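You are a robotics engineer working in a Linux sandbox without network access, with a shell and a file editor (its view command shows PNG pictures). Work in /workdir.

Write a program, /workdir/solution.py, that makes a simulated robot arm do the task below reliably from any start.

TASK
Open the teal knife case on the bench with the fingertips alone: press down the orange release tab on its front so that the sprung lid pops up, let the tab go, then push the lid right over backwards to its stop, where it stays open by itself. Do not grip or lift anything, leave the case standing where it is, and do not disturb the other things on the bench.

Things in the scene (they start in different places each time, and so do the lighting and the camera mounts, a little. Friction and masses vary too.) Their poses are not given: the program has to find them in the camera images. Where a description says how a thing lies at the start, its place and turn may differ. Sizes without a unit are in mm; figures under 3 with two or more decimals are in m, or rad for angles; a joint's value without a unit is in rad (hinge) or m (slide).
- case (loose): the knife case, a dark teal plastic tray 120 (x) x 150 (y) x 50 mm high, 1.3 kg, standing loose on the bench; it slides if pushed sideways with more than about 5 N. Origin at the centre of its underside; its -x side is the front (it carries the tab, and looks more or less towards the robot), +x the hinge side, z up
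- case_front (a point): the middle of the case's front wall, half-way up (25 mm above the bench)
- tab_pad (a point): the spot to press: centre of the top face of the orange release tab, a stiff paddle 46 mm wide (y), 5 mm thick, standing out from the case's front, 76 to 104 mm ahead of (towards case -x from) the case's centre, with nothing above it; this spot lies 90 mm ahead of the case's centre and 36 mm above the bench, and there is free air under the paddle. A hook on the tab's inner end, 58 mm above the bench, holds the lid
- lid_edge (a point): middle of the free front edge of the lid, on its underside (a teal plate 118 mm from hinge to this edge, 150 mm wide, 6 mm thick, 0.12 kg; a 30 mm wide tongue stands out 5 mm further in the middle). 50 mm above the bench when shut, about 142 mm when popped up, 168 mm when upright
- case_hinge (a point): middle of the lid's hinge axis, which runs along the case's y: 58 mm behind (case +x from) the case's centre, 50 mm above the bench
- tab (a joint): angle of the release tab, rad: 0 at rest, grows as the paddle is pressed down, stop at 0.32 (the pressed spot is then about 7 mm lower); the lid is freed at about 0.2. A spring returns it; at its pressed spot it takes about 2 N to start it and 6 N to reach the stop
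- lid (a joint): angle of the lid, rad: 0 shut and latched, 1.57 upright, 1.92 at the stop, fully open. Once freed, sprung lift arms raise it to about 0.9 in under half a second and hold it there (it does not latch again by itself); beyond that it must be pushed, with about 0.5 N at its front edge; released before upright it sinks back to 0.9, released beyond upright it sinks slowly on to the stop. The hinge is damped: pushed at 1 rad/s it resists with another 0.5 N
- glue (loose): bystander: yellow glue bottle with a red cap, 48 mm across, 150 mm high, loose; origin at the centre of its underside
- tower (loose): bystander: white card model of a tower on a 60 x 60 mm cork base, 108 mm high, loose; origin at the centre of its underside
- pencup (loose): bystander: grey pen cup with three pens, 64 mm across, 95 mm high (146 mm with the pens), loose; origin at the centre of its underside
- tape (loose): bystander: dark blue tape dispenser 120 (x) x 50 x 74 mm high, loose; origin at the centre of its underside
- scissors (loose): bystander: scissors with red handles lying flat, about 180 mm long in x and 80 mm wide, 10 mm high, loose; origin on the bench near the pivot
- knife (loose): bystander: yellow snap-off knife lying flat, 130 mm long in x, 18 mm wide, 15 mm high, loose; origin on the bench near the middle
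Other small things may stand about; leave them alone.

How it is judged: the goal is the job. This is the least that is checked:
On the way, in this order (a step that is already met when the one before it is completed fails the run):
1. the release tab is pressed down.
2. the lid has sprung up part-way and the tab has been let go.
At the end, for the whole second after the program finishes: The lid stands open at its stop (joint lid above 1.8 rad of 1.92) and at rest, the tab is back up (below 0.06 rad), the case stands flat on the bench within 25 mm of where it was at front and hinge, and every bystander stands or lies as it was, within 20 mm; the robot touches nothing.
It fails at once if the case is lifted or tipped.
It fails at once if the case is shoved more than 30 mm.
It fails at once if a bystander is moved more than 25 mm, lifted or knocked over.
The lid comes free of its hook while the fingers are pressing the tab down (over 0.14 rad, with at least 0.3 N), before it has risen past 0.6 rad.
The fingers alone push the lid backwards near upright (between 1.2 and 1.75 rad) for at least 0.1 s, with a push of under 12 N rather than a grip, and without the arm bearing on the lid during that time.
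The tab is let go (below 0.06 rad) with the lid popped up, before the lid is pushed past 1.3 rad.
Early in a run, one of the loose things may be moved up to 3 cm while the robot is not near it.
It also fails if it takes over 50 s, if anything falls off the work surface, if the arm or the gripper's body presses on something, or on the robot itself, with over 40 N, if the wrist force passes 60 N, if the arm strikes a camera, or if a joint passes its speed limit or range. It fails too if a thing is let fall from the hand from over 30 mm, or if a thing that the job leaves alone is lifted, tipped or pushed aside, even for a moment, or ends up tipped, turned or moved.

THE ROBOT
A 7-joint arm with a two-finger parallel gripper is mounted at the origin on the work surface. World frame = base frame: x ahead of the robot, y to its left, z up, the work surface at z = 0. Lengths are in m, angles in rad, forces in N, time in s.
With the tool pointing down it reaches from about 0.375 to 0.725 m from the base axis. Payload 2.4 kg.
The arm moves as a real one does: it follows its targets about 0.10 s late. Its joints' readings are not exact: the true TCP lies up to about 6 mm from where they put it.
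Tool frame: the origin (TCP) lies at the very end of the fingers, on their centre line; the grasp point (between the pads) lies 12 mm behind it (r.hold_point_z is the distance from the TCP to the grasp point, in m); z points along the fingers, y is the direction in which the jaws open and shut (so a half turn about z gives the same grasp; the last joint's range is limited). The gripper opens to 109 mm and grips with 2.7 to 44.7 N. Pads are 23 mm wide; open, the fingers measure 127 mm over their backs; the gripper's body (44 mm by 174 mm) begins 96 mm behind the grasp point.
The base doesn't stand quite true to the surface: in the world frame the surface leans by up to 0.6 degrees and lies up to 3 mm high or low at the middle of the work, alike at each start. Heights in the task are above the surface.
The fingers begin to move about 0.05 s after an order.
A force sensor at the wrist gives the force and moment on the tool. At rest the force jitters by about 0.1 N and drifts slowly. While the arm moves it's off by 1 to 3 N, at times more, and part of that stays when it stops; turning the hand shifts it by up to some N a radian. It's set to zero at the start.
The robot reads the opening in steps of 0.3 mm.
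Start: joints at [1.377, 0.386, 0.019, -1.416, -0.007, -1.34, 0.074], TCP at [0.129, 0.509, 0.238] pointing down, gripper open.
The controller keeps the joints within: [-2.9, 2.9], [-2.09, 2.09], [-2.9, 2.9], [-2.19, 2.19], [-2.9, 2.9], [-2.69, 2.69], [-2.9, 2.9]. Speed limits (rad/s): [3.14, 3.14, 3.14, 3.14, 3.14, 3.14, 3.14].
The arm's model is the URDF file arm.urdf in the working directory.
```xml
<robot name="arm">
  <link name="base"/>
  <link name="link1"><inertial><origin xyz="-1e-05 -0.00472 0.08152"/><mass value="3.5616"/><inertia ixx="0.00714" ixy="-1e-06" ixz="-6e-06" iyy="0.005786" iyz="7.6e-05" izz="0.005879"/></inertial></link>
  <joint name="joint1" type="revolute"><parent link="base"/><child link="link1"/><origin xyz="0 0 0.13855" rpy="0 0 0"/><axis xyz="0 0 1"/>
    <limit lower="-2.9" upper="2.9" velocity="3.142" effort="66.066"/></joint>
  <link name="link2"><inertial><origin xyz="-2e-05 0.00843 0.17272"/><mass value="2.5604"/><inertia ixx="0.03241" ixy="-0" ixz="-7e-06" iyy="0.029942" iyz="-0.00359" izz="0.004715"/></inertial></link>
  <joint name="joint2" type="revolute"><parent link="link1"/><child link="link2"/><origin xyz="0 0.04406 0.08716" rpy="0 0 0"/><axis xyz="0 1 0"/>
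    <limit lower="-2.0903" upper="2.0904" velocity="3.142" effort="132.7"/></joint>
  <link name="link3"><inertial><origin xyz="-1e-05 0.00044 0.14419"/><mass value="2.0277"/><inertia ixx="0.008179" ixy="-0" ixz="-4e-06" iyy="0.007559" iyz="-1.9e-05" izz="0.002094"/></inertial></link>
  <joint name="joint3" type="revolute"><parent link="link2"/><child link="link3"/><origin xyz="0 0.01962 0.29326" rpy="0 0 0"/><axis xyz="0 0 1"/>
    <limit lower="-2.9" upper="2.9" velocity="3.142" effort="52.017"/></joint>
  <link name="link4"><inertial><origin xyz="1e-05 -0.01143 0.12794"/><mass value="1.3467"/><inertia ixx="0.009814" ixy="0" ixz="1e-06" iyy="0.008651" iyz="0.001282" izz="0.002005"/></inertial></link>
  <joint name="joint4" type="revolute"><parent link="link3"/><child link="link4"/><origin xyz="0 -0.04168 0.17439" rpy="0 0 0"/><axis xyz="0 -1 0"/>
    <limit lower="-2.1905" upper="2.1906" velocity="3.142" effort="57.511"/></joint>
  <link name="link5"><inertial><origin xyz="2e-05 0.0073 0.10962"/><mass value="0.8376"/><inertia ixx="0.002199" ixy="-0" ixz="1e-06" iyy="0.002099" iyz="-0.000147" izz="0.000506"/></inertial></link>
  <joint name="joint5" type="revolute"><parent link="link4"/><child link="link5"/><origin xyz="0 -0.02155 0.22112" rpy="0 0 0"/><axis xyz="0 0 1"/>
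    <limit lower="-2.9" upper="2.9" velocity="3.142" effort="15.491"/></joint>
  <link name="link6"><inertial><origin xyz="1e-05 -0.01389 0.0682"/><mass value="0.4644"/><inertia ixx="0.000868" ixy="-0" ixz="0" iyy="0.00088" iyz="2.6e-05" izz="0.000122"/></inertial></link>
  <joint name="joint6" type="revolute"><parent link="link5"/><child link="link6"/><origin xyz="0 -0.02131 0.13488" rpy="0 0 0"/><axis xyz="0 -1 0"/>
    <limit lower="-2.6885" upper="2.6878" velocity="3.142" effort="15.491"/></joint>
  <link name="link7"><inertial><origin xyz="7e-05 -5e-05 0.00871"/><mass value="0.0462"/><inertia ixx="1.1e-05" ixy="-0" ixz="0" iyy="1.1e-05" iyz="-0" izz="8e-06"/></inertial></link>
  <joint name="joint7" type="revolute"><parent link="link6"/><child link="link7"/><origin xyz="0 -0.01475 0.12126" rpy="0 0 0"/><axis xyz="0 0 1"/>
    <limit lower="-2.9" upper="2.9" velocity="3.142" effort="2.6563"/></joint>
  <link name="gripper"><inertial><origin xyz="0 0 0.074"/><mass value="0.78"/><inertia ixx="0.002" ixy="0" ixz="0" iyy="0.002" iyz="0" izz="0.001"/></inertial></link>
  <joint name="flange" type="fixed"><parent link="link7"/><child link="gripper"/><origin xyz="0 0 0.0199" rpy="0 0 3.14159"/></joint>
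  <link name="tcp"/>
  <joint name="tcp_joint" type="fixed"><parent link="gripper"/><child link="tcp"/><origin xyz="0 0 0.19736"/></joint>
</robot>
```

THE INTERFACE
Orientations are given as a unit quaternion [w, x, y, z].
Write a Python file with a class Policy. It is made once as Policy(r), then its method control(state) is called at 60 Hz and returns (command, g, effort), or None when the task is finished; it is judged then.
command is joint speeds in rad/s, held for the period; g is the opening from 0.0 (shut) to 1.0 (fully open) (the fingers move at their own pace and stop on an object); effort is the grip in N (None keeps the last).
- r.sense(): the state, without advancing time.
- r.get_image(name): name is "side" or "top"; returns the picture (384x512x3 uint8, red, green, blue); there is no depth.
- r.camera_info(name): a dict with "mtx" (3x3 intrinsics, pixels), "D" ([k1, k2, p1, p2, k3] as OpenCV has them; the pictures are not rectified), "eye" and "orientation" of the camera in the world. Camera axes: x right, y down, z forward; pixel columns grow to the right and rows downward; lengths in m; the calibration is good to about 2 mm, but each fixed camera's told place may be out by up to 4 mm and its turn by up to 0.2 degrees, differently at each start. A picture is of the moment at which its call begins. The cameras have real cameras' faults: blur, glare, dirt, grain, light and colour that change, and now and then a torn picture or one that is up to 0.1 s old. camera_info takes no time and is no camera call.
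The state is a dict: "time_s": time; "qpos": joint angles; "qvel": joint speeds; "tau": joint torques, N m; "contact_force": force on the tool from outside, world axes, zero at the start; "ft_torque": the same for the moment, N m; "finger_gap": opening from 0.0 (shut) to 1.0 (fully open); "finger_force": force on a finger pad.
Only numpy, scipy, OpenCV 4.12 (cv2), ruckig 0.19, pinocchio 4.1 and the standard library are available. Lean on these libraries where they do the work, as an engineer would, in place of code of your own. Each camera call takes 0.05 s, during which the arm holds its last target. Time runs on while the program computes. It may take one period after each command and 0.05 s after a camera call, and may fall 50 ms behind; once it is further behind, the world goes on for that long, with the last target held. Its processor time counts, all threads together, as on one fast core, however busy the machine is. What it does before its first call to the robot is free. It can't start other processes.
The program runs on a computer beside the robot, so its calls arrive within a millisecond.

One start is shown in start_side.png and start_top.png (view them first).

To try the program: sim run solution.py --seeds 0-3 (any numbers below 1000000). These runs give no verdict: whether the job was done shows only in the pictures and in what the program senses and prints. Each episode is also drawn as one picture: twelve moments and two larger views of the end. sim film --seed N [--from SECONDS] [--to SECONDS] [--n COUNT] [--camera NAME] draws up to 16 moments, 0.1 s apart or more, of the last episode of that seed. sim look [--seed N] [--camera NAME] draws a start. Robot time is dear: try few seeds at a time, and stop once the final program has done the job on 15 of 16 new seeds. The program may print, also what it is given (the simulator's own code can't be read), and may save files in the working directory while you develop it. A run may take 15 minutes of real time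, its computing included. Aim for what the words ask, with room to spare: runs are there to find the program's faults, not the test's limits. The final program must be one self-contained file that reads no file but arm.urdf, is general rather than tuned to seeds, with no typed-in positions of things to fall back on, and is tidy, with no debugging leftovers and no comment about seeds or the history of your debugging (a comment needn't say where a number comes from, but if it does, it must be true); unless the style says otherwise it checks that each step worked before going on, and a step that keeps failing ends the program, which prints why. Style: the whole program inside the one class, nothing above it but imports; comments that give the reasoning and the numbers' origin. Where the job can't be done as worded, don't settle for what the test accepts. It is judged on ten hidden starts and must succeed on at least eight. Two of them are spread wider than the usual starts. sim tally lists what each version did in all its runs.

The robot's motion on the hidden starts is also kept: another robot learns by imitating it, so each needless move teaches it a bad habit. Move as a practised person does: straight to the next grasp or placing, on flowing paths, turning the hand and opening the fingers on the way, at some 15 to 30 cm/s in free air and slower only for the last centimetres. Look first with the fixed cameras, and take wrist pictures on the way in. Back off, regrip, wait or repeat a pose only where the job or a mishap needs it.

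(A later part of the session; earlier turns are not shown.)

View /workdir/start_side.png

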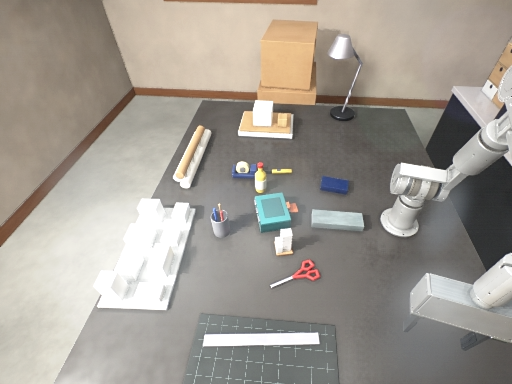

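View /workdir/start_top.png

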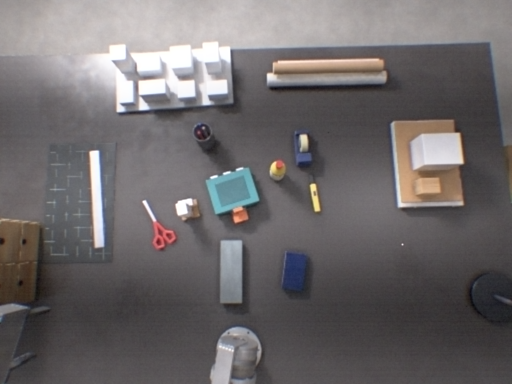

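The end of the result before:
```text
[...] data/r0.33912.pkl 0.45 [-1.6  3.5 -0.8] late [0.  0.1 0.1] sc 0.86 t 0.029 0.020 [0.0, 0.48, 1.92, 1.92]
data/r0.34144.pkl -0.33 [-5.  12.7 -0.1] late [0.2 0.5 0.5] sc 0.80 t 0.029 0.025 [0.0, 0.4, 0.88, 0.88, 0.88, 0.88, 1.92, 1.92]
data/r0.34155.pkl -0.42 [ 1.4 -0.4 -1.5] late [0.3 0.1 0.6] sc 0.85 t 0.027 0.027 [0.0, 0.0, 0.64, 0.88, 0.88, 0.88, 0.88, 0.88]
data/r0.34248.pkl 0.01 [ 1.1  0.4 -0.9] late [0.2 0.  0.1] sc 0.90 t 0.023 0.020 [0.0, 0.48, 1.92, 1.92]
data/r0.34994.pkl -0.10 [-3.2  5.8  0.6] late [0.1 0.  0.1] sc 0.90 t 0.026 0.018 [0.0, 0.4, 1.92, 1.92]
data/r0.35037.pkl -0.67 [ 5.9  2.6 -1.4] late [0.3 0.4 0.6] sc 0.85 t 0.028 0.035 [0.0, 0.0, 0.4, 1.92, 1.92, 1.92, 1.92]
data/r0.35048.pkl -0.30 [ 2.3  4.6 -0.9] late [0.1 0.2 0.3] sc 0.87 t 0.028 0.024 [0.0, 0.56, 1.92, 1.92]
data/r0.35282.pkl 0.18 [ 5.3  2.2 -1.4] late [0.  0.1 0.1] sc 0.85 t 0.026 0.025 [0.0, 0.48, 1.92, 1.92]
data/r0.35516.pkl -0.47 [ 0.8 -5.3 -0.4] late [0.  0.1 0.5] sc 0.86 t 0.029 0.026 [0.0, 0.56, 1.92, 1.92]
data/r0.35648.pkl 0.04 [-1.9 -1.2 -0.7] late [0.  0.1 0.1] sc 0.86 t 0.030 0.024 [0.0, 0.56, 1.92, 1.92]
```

```bash
cd /workdir; mk(){ cat solution.py dbg.py > $1; cat >> $1 <<E
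    def find_case(s):
        Base.find_case(s); d=np.r_[(s.rotation_of(s.pose)@[$2,$3,0])[:2],$4]
        s.pose=s.pose+d
        if $5: s.side_pose=s.side_pose+d
E
}
mk f1.py 0.022 0.02 0.1 True; mk f3.py -0.020 0 0 False; mk f4.py -0.005 0 0 False
cat >> f4.py <<'E'
    n=0
    def press(s):
        s.n+=1
        if s.n>1: return (yield from Base.press(s))
        for c in Base.press(s):
            yield c
            if s.position[2]<0.042: return 0.04
E
sim run f1.py --seeds 21;sim run f3.py --seeds 23; sim run f4.py --seeds 21
```

```text
seed 21: ran (9.7 s)
  peaks (forces smoothed over 0.04 s; joint_speed as a share of its limit): {'wrist_N': 5.33, 'joint_speed': 0.22}
  printed:
    0.00 top [ 0.549  -0.0372 -0.6843] cpu 0.036
    0.00 side [ 0.543  -0.0397 -0.6691] cpu 0.034
    3.05 side [ 0.5435 -0.0393 -0.6614] cpu 0.046
    3.05 side [ 0.5434 -0.039  -0.6604] cpu 0.035
    5.02 lid 0.48 cpu 0.007
    8.30 lid 1.92 cpu 0.006
    Done: the lid stands open at its stop.
    r0.35037 lift 5.4 depth 7.1 Fpress 5.4 push 0.7 end [ 88.3  -1.1 153.2] q4 [-1.9  -1.27] q7 0.81
seed 21 drawn, picture: /workdir/pics/film_36_21.png
1 run
seed 23: ran (13.3 s)
  peaks (forces smoothed over 0.04 s; joint_speed as a share of its limit): {'wrist_N': 4.69, 'joint_speed': 0.26}
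  printed:
    0.00 top [ 0.5095 -0.0496 -0.4348] cpu 0.025
    0.00 side [ 0.5081 -0.0492 -0.4181] cpu 0.036
    2.93 side [ 0.5079 -0.0493 -0.4239] cpu 0.028
    Tab: the fingers passed outside it.
    6.32 side [ 0.5078 -0.0491 -0.4248] cpu 0.036
    8.62 lid 0.56 cpu 0.007
    11.90 lid 1.92 cpu 0.005
    Done: the lid stands open at its stop.
    r0.34155 lift 5.0 depth 24.3 Fpress 4.6 push 1.0 end [ 87.7  -1.5 152.9] q4 [-2.11 -1.4 ] q7 0.67
seed 23 drawn, picture: /workdir/pics/film_37_23.png
1 run
seed 21: ran (16.0 s)
  peaks (forces smoothed over 0.04 s; joint_speed as a share of its limit): {'wrist_N': 4.57, 'joint_speed': 0.25}
  printed:
    0.00 top [ 0.549  -0.0372 -0.6843] cpu 0.035
    0.00 side [ 0.543  -0.0397 -0.6691] cpu 0.034
    2.97 side [ 0.5434 -0.0389 -0.6699] cpu 0.027
    4.13 lid 0.00 cpu 0.007
    4.27 lid 0.00 cpu 0.006
    4.40 lid 0.00 cpu 0.008
    4.53 lid 0.00 cpu 0.006
    Tab: the fingers met something that did not free the lid.
    5.45 side [ 0.5432 -0.0391 -0.6804] cpu 0.032
    Tab: the fingers passed outside it.
    9.12 side [ 0.5423 -0.0392 -0.6827] cpu 0.030
    11.33 lid 0.48 cpu 0.008
    14.60 lid 1.92 cpu 0.006
    Done: the lid stands open at its stop.
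    r0.35037 lift 5.4 depth 24.6 Fpress 5.4 push 0.9 end [ 88.4  -1.7 153.1] q4 [-1.94 -1.28] q7 0.92
seed 21 drawn, picture: /workdir/pics/film_38_21.png
1 run
```

```bash
cd /workdir; sed -n 1,215p solution.py
```

```text
from collections import deque

import cv2
import numpy as np
import pinocchio as pin
import ruckig
from scipy.interpolate import BPoly, CubicSpline
from scipy.optimize import lsq_linear
from scipy.spatial.transform import Rotation


class Policy:
    """Open the knife case with the shut fingers, pointing down throughout.

    Find the case with both cameras, swing over and press the tab by feel, see
    that the lid has popped, then rise in one curve that lets the tab go and
    carries the lid over backwards, and see that it has come to its stop.

    A pose is the case's (x, y, yaw) in the world. The case frame is the task's:
    x towards the hinge, z up from the bench. Units are m, rad, N and s.
    """

    DT = 1 / 60
    TRIES = 3

    # The case, from the task's description.
    HINGE_X, HINGE_Z = 0.058, 0.050
    LID_LENGTH, LID_THICKNESS, LID_STOP = 0.118, 0.006, 1.92
    TAB_Z = 0.036

    # The jaws shut along the case's y, so half a pad's width (23 mm) lies ahead
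    # of the TCP. The tab slopes away as it sinks, which makes this leading edge
    # of the fingertips the part that touches both tab and lid. Places for the
    # hand are therefore given as (x, z) of that edge in the case frame.
    TIP_AHEAD = 0.0115
    # Near the middle of the paddle (-104 to -76 mm): cameras and arm together
    # may be 10 mm out and the edge still lands on it.
    PRESS_X = -0.088
    # Last look from here, well above the hook (58 mm).
    HOVER_Z = 0.100
    # Feeling starts 15 mm above the tab, more than arm (6 mm) and bench are out.
    FEEL_Z = 0.051
    # From above the tab, over the hook, to the popped lid's tongue (x = -18 mm,
    # z = 146 mm), met 23 mm above the tips, and over. The pads grip well enough
    # to jam the lid if its edge had to slide up them, so the path climbs a
    # little more steeply than that edge's arc. It ends at 1.85 rad, 8 mm short
    # of the stop: there the lid runs ahead under its own weight, and the stiff
    # arm would only shove or tip the case.
    LID_PATH = ((-0.082, 0.072), (-0.066, 0.088), (-0.042, 0.104), (-0.0185, 0.123),
                (0.005, 0.141), (0.030, 0.153), (0.058, 0.157), (0.087, 0.152))

    # Speeds. The arm runs on for 0.1 s, so the tab is pressed at only 1 cm/s.
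    FREE_SPEED, NEAR_SPEED, PUSH_SPEED = 0.28, 0.20, 0.11
    FEEL_SPEED, CREEP_SPEED = 0.020, 0.010

    # Width of an edge in each camera's colour channels, in pixels.
    BLUR = {"top": 2.0, "side": 1.0}

    def __init__(self, r):
        cv2.setNumThreads(1)
        self.r = r
        self.model = pin.buildModelFromUrdf("arm.urdf")
        self.data = self.model.createData()
        self.tcp = self.model.getFrameId("tcp")
        self.q_min = self.model.lowerPositionLimit + 0.02
        self.q_max = self.model.upperPositionLimit - 0.02
        self.q_max[3] = -0.4  # keeps the elbow bent, clear of its singularity
        self.cameras = {name: r.camera_info(name) for name in self.BLUR}
        self.wrenches = deque(maxlen=24)  # the last 0.4 s of force and moment
        self.zero = np.zeros(6)
        self.lift = 0.0  # height of the bench as the arm finds it
        self.job = self.run()

    def control(self, state):
        self.state = state
        self.wrenches.append(np.r_[state["contact_force"], state["ft_torque"]])
        try:
            speeds = next(self.job, None)
        except RuntimeError as why:
            print(f"Stopped: {why}")
            return None
        # The fingers shut on the way in and stay shut, to make one firm tip.
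        return None if speeds is None else (speeds, 0.0, 10.0)

    # ---- The job: generators that yield one joint-speed command per period ----

    def run(self):
        self.q = np.array(self.state["qpos"])
        start = self.forward(self.q)
        self.position, self.rotation = start.translation, start.rotation
        self.find_case()

        # Stay at the starting height until past the bystanders beside the case
        # (up to 150 mm tall), then curve down in front of it without stopping.
        path = self.bezier(self.position, self.place(self.PRESS_X - 0.04, 0.25),
                           self.place(self.PRESS_X, 0.22), self.place(self.PRESS_X, self.HOVER_Z))
        yield from self.follow(path, self.FREE_SPEED, end=self.PUSH_SPEED)
        yield from self.release_lid(self.PUSH_SPEED)
        yield from self.open_lid()
        print("Done: the lid stands open at its stop.")

    def release_lid(self, speed):
        """From above the tab, press it until the lid is seen to pop up."""
        self.look_again()
        for _ in range(self.TRIES):
            path = self.bezier(self.position, self.position - [0, 0, 0.015],
                               self.place(self.PRESS_X, self.FEEL_Z + 0.025),
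                               self.place(self.PRESS_X, self.FEEL_Z))
            clear = yield from self.follow(path, self.PUSH_SPEED, start=speed, end=self.FEEL_SPEED,
                                           blocked=lambda: self.press_force() > 8)
            touch = (yield from self.press()) if clear else None
            # The lid starts up part-way through the press, so it is seen at once.
            if touch is not None and (yield from self.lid_passes(0.3)):
                self.lift = touch - self.TAB_Z
                return

            if clear and touch is None:
                trouble, shift = "the fingers passed outside it", 0.012
            else:
                trouble, shift = "the fingers met something that did not free the lid", -0.010
            print(f"Tab: {trouble}.")
            above = np.r_[self.position[:2], self.HOVER_Z + 0.01]
            yield from self.follow(self.bezier(self.position, above), self.NEAR_SPEED)
            speed = 0.0
            # Unless it has been moved, the case is further or nearer than it looked.
            if not self.look_again():
                self.pose = np.r_[self.to_world(self.pose, [shift, 0, 0])[:2], self.pose[2]]
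        raise RuntimeError(f"the tab was not pressed in {self.TRIES} tries; {trouble}.")

    def press(self):
        """Press straight down; return the height of first touch, or None for a miss.

        The force needed depends on how far out the tips have landed, but force
        times depth does not: by the task's figures it is 20 N mm when the lid
        is freed and 42 N mm at the stop. Ending at 32 lets the arm's lag carry
        the tab gently to about its stop.
        """
        self.zero = np.median(self.wrenches, axis=0)
        touch = self.measured()[2]
        while self.position[2] > self.TAB_Z - 0.020:
            force, height = self.press_force(), self.measured()[2]
            touching = force > 1.2  # above the noise, below the tab's 2 N preload
            if not touching:
                touch = height
            # About 19 N on the paddle's very end would tip the case.
            if force * (touch - height) > 0.032 or force > 12:
                return touch
            speed = self.CREEP_SPEED if touching else self.FEEL_SPEED
            yield self.step(self.position - [0, 0, speed * self.DT])
        return None

    def open_lid(self):
        """Leave the tab, carry the popped lid over to its stop and draw back."""
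        for _ in range(self.TRIES):
            # Straight up at first, which lets the tab go long before the lid is met.
            marks = [self.position, self.position + [0, 0, 0.020]]
            path = self.spline(np.array(marks + [self.place(*mark) for mark in self.LID_PATH]))
            curve = path(np.linspace(0, path.x[-1], 120))
            # Be down to pushing speed by the last mark before the lid.
            slow = np.linalg.norm(curve - self.place(*self.LID_PATH[2]), axis=1).argmin()
            yield from self.follow(curve[:slow + 1], self.NEAR_SPEED, end=self.PUSH_SPEED)
            # The lid takes about 1 N; the case would slide at about 5 N.
            clear = yield from self.follow(curve[slow:], self.PUSH_SPEED, start=self.PUSH_SPEED,
                                           blocked=lambda: self.push_force() > 3.5)

            # Back off the lid's face before rising, so as not to drag it.
            back = self.rotation_of(self.pose)[:, 0] * -0.02
            away = self.position + 2.5 * back + [0, 0, 0.03 if clear else 0]
            yield from self.follow(self.bezier(self.position, self.position + back, away),
                                   self.NEAR_SPEED)
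            if (yield from self.lid_passes(1.8)):
                return
            print("Lid: not at its stop after the push.")
            # A lid left short of upright sinks back; meet it again from in front.
            front = np.r_[self.place(self.PRESS_X, 0)[:2], self.position[2]]
            yield from self.follow(self.bezier(self.position, front, self.place(self.PRESS_X, 0.045)),
                                   self.NEAR_SPEED)
        raise RuntimeError(f"the lid would not stay open in {self.TRIES} tries.")

    def lid_passes(self, angle):
        """Whether the lid is seen beyond the angle; it may still be moving, or a picture old."""
        for _ in range(4):
            yield from self.wait(0.08)
            if self.lid_angle() > angle:
                return True
        return False

    # ---- Touch ----

    def wrench(self):
        return np.mean(list(self.wrenches)[-2:], axis=0) - self.zero

    def press_force(self):
        return self.wrench()[2]

    def push_force(self):
        """The tips' push along the case's x, from the moment at the wrist.

        The sensor sits about 0.19 m above the tips, and over that lever its
        moment is several times quieter than its force while the arm moves.
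        """
        return self.wrench()[3:] @ self.rotation_of(self.pose)[:, 1] / 0.19

    # ---- Motion ----

    def forward(self, q):
        pin.framesForwardKinematics(self.model, self.data, q)
        return self.data.oMf[self.tcp].copy()

    def measured(self):
        return self.forward(np.asarray(self.state["qpos"])).translation

    def place(self, x, z):
        """The TCP's place that puts the tips' leading edge at (x, z) in the case frame."""
        return self.to_world(self.pose, [x - self.TIP_AHEAD, 0, z + self.lift])
```

```bash
cd /workdir; python3 - <<'E'
s=open('solution.py').read()
s=s.replace("so half a pad's width (23 mm) lies ahead\n    # of the TCP. The tab","so half of the 23 mm pads lies ahead\n    # of the TCP. The tab")
open('solution.py','w').write(s)
E
sim run solution.py --seeds 100-115
```

```text
seed 100: ran (9.18 s)
  peaks (forces smoothed over 0.04 s; joint_speed as a share of its limit): {'wrist_N': 6.16, 'joint_speed': 0.32}
  printed:
    Done: the lid stands open at its stop.
seed 101: ran (9.85 s)
  peaks (forces smoothed over 0.04 s; joint_speed as a share of its limit): {'wrist_N': 8.02, 'joint_speed': 0.25}
  printed:
    Done: the lid stands open at its stop.
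seed 102: ran (9.25 s)
  peaks (forces smoothed over 0.04 s; joint_speed as a share of its limit): {'wrist_N': 9.03, 'joint_speed': 0.22}
  printed:
    Done: the lid stands open at its stop.
seed 103: ran (9.62 s)
  peaks (forces smoothed over 0.04 s; joint_speed as a share of its limit): {'wrist_N': 8.76, 'joint_speed': 0.26}
  printed:
    Done: the lid stands open at its stop.
seed 104: ran (9.47 s)
  peaks (forces smoothed over 0.04 s; joint_speed as a share of its limit): {'wrist_N': 4.87, 'joint_speed': 0.24}
  printed:
    Done: the lid stands open at its stop.
seed 105: ran (9.63 s)
  peaks (forces smoothed over 0.04 s; joint_speed as a share of its limit): {'wrist_N': 6.86, 'joint_speed': 0.28}
  printed:
    Done: the lid stands open at its stop.
seed 106: ran (10.0 s)
  peaks (forces smoothed over 0.04 s; joint_speed as a share of its limit): {'wrist_N': 6.17, 'joint_speed': 0.3}
  printed:
    Done: the lid stands open at its stop.
seed 107: ran (9.52 s)
  peaks (forces smoothed over 0.04 s; joint_speed as a share of its limit): {'wrist_N': 6.16, 'joint_speed': 0.24}
  printed:
    Done: the lid stands open at its stop.
seed 108: ran (9.73 s)
  peaks (forces smoothed over 0.04 s; joint_speed as a share of its limit): {'wrist_N': 6.47, 'joint_speed': 0.24}
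  printed:
    Done: the lid stands open at its stop.
seed 109: ran (9.33 s)
  peaks (forces smoothed over 0.04 s; joint_speed as a share of its limit): {'wrist_N': 6.91, 'joint_speed': 0.22}
  printed:
    Done: the lid stands open at its stop.
seed 110: ran (9.65 s)
  peaks (forces smoothed over 0.04 s; joint_speed as a share of its limit): {'wrist_N': 5.65, 'joint_speed': 0.24}
  printed:
    Done: the lid stands open at its stop.
seed 111: ran (9.8 s)
  peaks (forces smoothed over 0.04 s; joint_speed as a share of its limit): {'wrist_N': 7.35, 'joint_speed': 0.25}
  printed:
    Done: the lid stands open at its stop.
seed 112: ran (9.37 s)
  peaks (forces smoothed over 0.04 s; joint_speed as a share of its limit): {'wrist_N': 5.17, 'joint_speed': 0.24}
  printed:
    Done: the lid stands open at its stop.
seed 113: ran (9.7 s)
  peaks (forces smoothed over 0.04 s; joint_speed as a share of its limit): {'wrist_N': 7.35, 'joint_speed': 0.24}
  printed:
    Done: the lid stands open at its stop.
seed 114: ran (10.0 s)
  peaks (forces smoothed over 0.04 s; joint_speed as a share of its limit): {'wrist_N': 5.85, 'joint_speed': 0.29}
  printed:
    Done: the lid stands open at its stop.
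seed 115: ran (9.27 s)
  peaks (forces smoothed over 0.04 s; joint_speed as a share of its limit): {'wrist_N': 6.93, 'joint_speed': 0.23}
  printed:
    Done: the lid stands open at its stop.
seed 100 drawn, picture: /workdir/pics/film_54_100.png
seed 101 drawn, picture: /workdir/pics/film_54_101.png
seed 102 drawn, picture: /workdir/pics/film_54_102.png
seed 103 drawn, picture: /workdir/pics/film_54_103.png
seed 104 drawn, picture: /workdir/pics/film_54_104.png
seed 105 drawn, picture: /workdir/pics/film_54_105.png
seed 106 drawn, picture: /workdir/pics/film_54_106.png
seed 107 drawn, picture: /workdir/pics/film_54_107.png
seed 108 drawn, picture: /workdir/pics/film_54_108.png
seed 109 drawn, picture: /workdir/pics/film_54_109.png
seed 110 drawn, picture: /workdir/pics/film_54_110.png
seed 111 drawn, picture: /workdir/pics/film_54_111.png
seed 112 drawn, picture: /workdir/pics/film_54_112.png
seed 113 drawn, picture: /workdir/pics/film_54_113.png
seed 114 drawn, picture: /workdir/pics/film_54_114.png
seed 115 drawn, picture: /workdir/pics/film_54_115.png
16 run
```

```bash
cd /workdir; python3 - <<'E'
import cv2,numpy as np
T=[]
for s in range(100,116):
    f=cv2.imread(f'pics/film_54_{s}.png')
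    a=f[70:170,105:215];b=f[520:620,1005:1115];e=f[675+140:675+340,600+210:600+430]
    r=lambda x:cv2.resize(x,(242,220),interpolation=cv2.INTER_CUBIC)
    T.append(cv2.putText(np.hstack([r(a),r(e),r(np.clip(cv2.absdiff(a,b)*3.,0,255).astype(np.uint8))]),str(s),(3,15),0,.5,(0,255,255)))
cv2.imwrite('m.png',np.vstack([np.hstack(T[i:i+2]) for i in range(0,16,2)]))
E
sim tally | tail -20
```

View /workdir/m.png

```text
versions 1-1: 2 runs
version 2, grab.py: 14 runs, on seeds 2-15; peak wrist force 0 N, highest fall 0 mm, largest shift of a thing to be left alone 0 mm
version 3, proto.py: 2 runs, on seeds 0-1; peak wrist force 12 N, highest fall 0 mm, largest shift of a thing to be left alone 0 mm
version 4, dev.py: 5 runs, on seeds 10-14; peak wrist force 8 N, highest fall 0 mm, largest shift of a thing to be left alone 1 mm
version 5, dev.py: 8 runs, on seeds 2-9; peak wrist force 8 N, highest fall 0 mm, largest shift of a thing to be left alone 0 mm
version 6, f1.py: 1 runs, on seeds 21; peak wrist force 5 N, highest fall 0 mm, largest shift of a thing to be left alone 0 mm
version 7, f2.py: 1 runs, on seeds 22; peak wrist force 15 N, highest fall 0 mm, largest shift of a thing to be left alone 0 mm
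version 8, f3.py: 1 runs, on seeds 23; peak wrist force 5 N, highest fall 0 mm, largest shift of a thing to be left alone 0 mm
version 9, f4.py: 1 runs, on seeds 24; peak wrist force 5 N, highest fall 0 mm, largest shift of a thing to be left alone 0 mm
version 10, f1.py: 1 runs, on seeds 21; peak wrist force 5 N, highest fall 0 mm, largest shift of a thing to be left alone 0 mm
version 11, f3.py: 1 runs, on seeds 23; peak wrist force 5 N, highest fall 0 mm, largest shift of a thing to be left alone 0 mm
version 12, f4.py: 1 runs, on seeds 21; peak wrist force 5 N, highest fall 0 mm, largest shift of a thing to be left alone 0 mm
version 13, solution.py as it stands: 16 runs, on seeds 100-115; peak wrist force 9 N, highest fall 0 mm, largest shift of a thing to be left alone 0 mm
```

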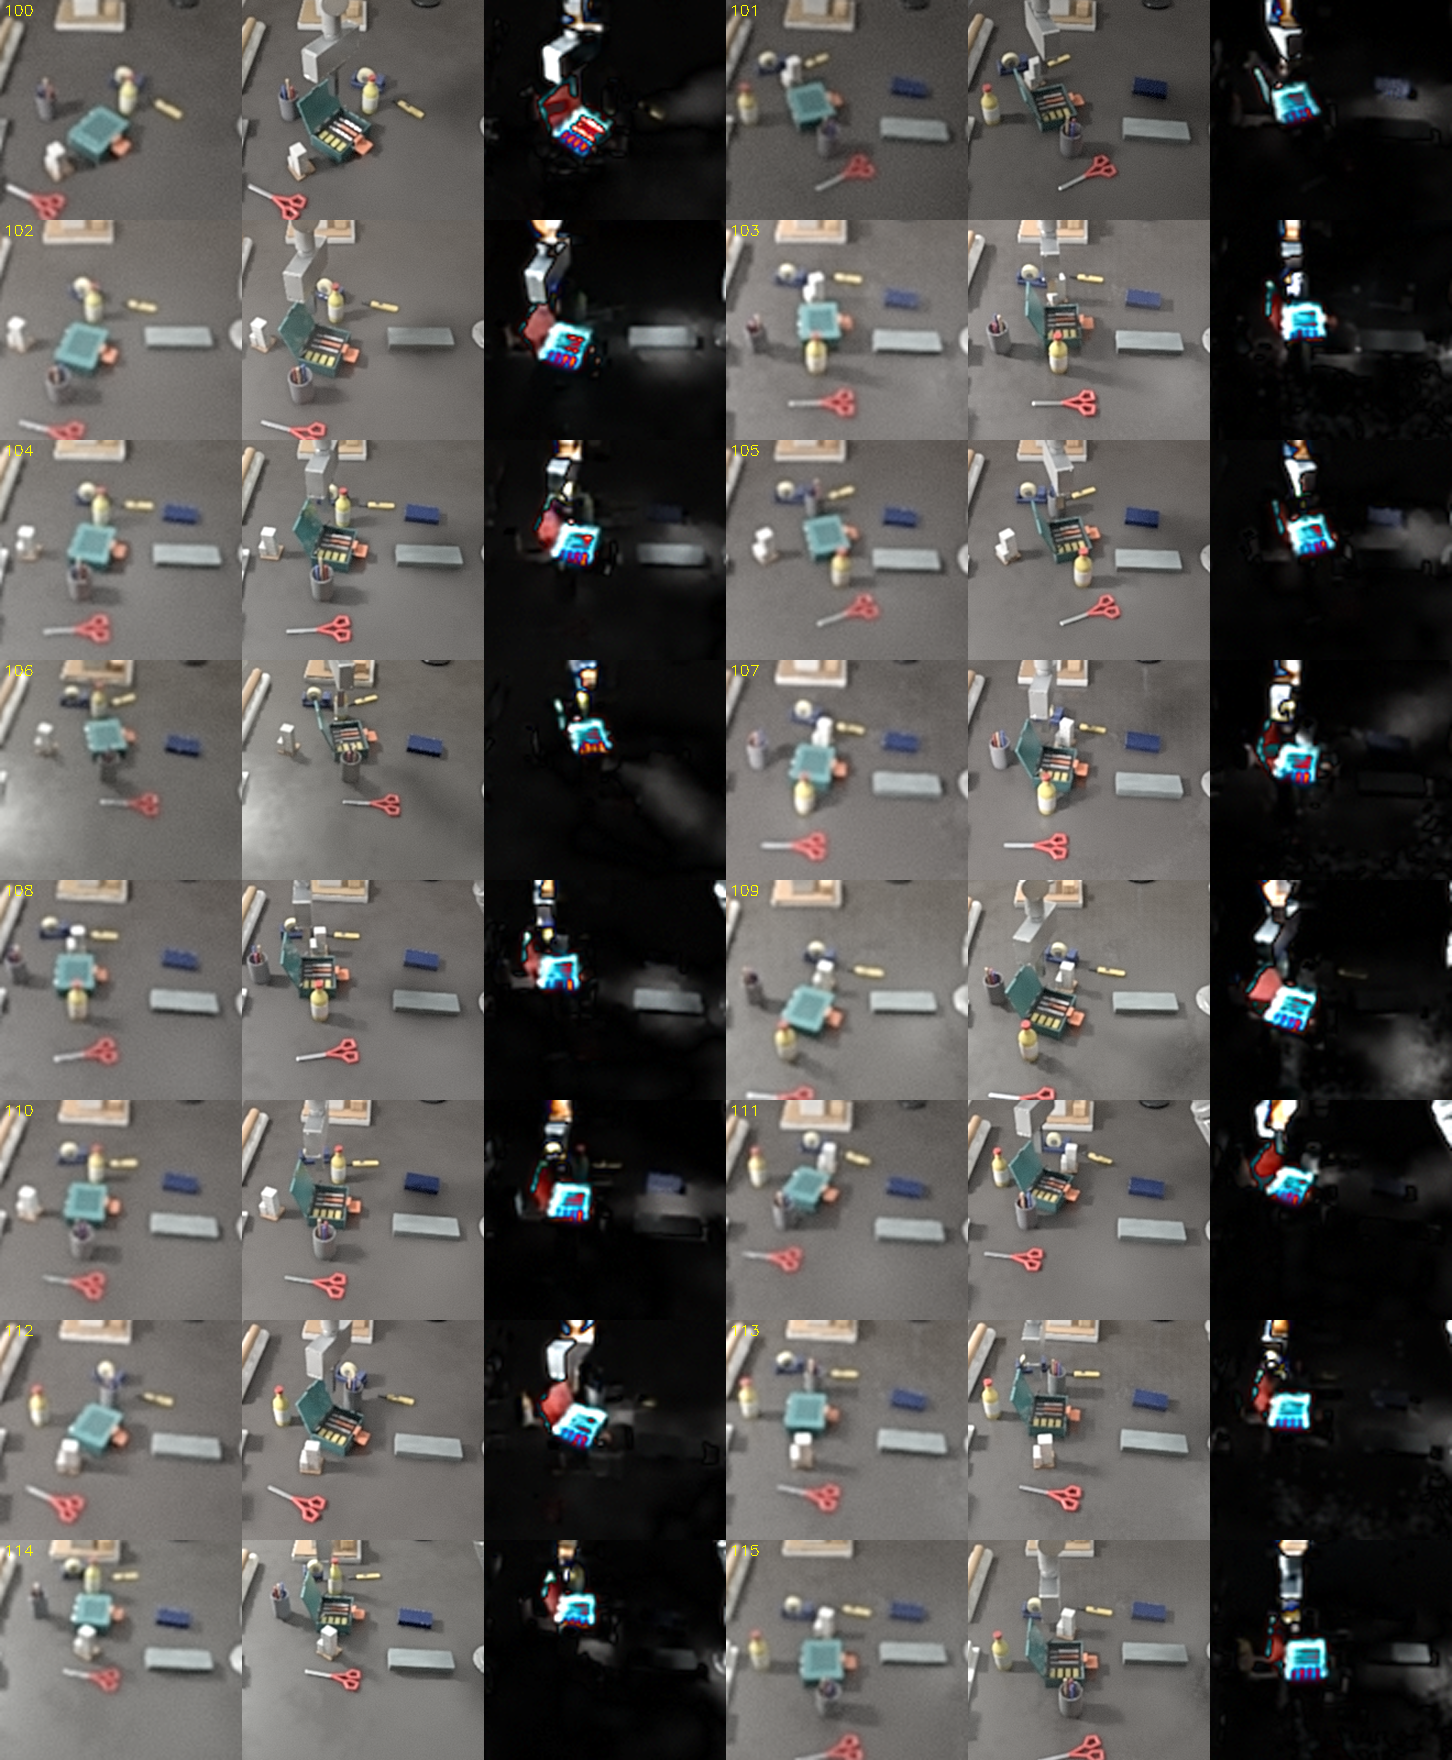

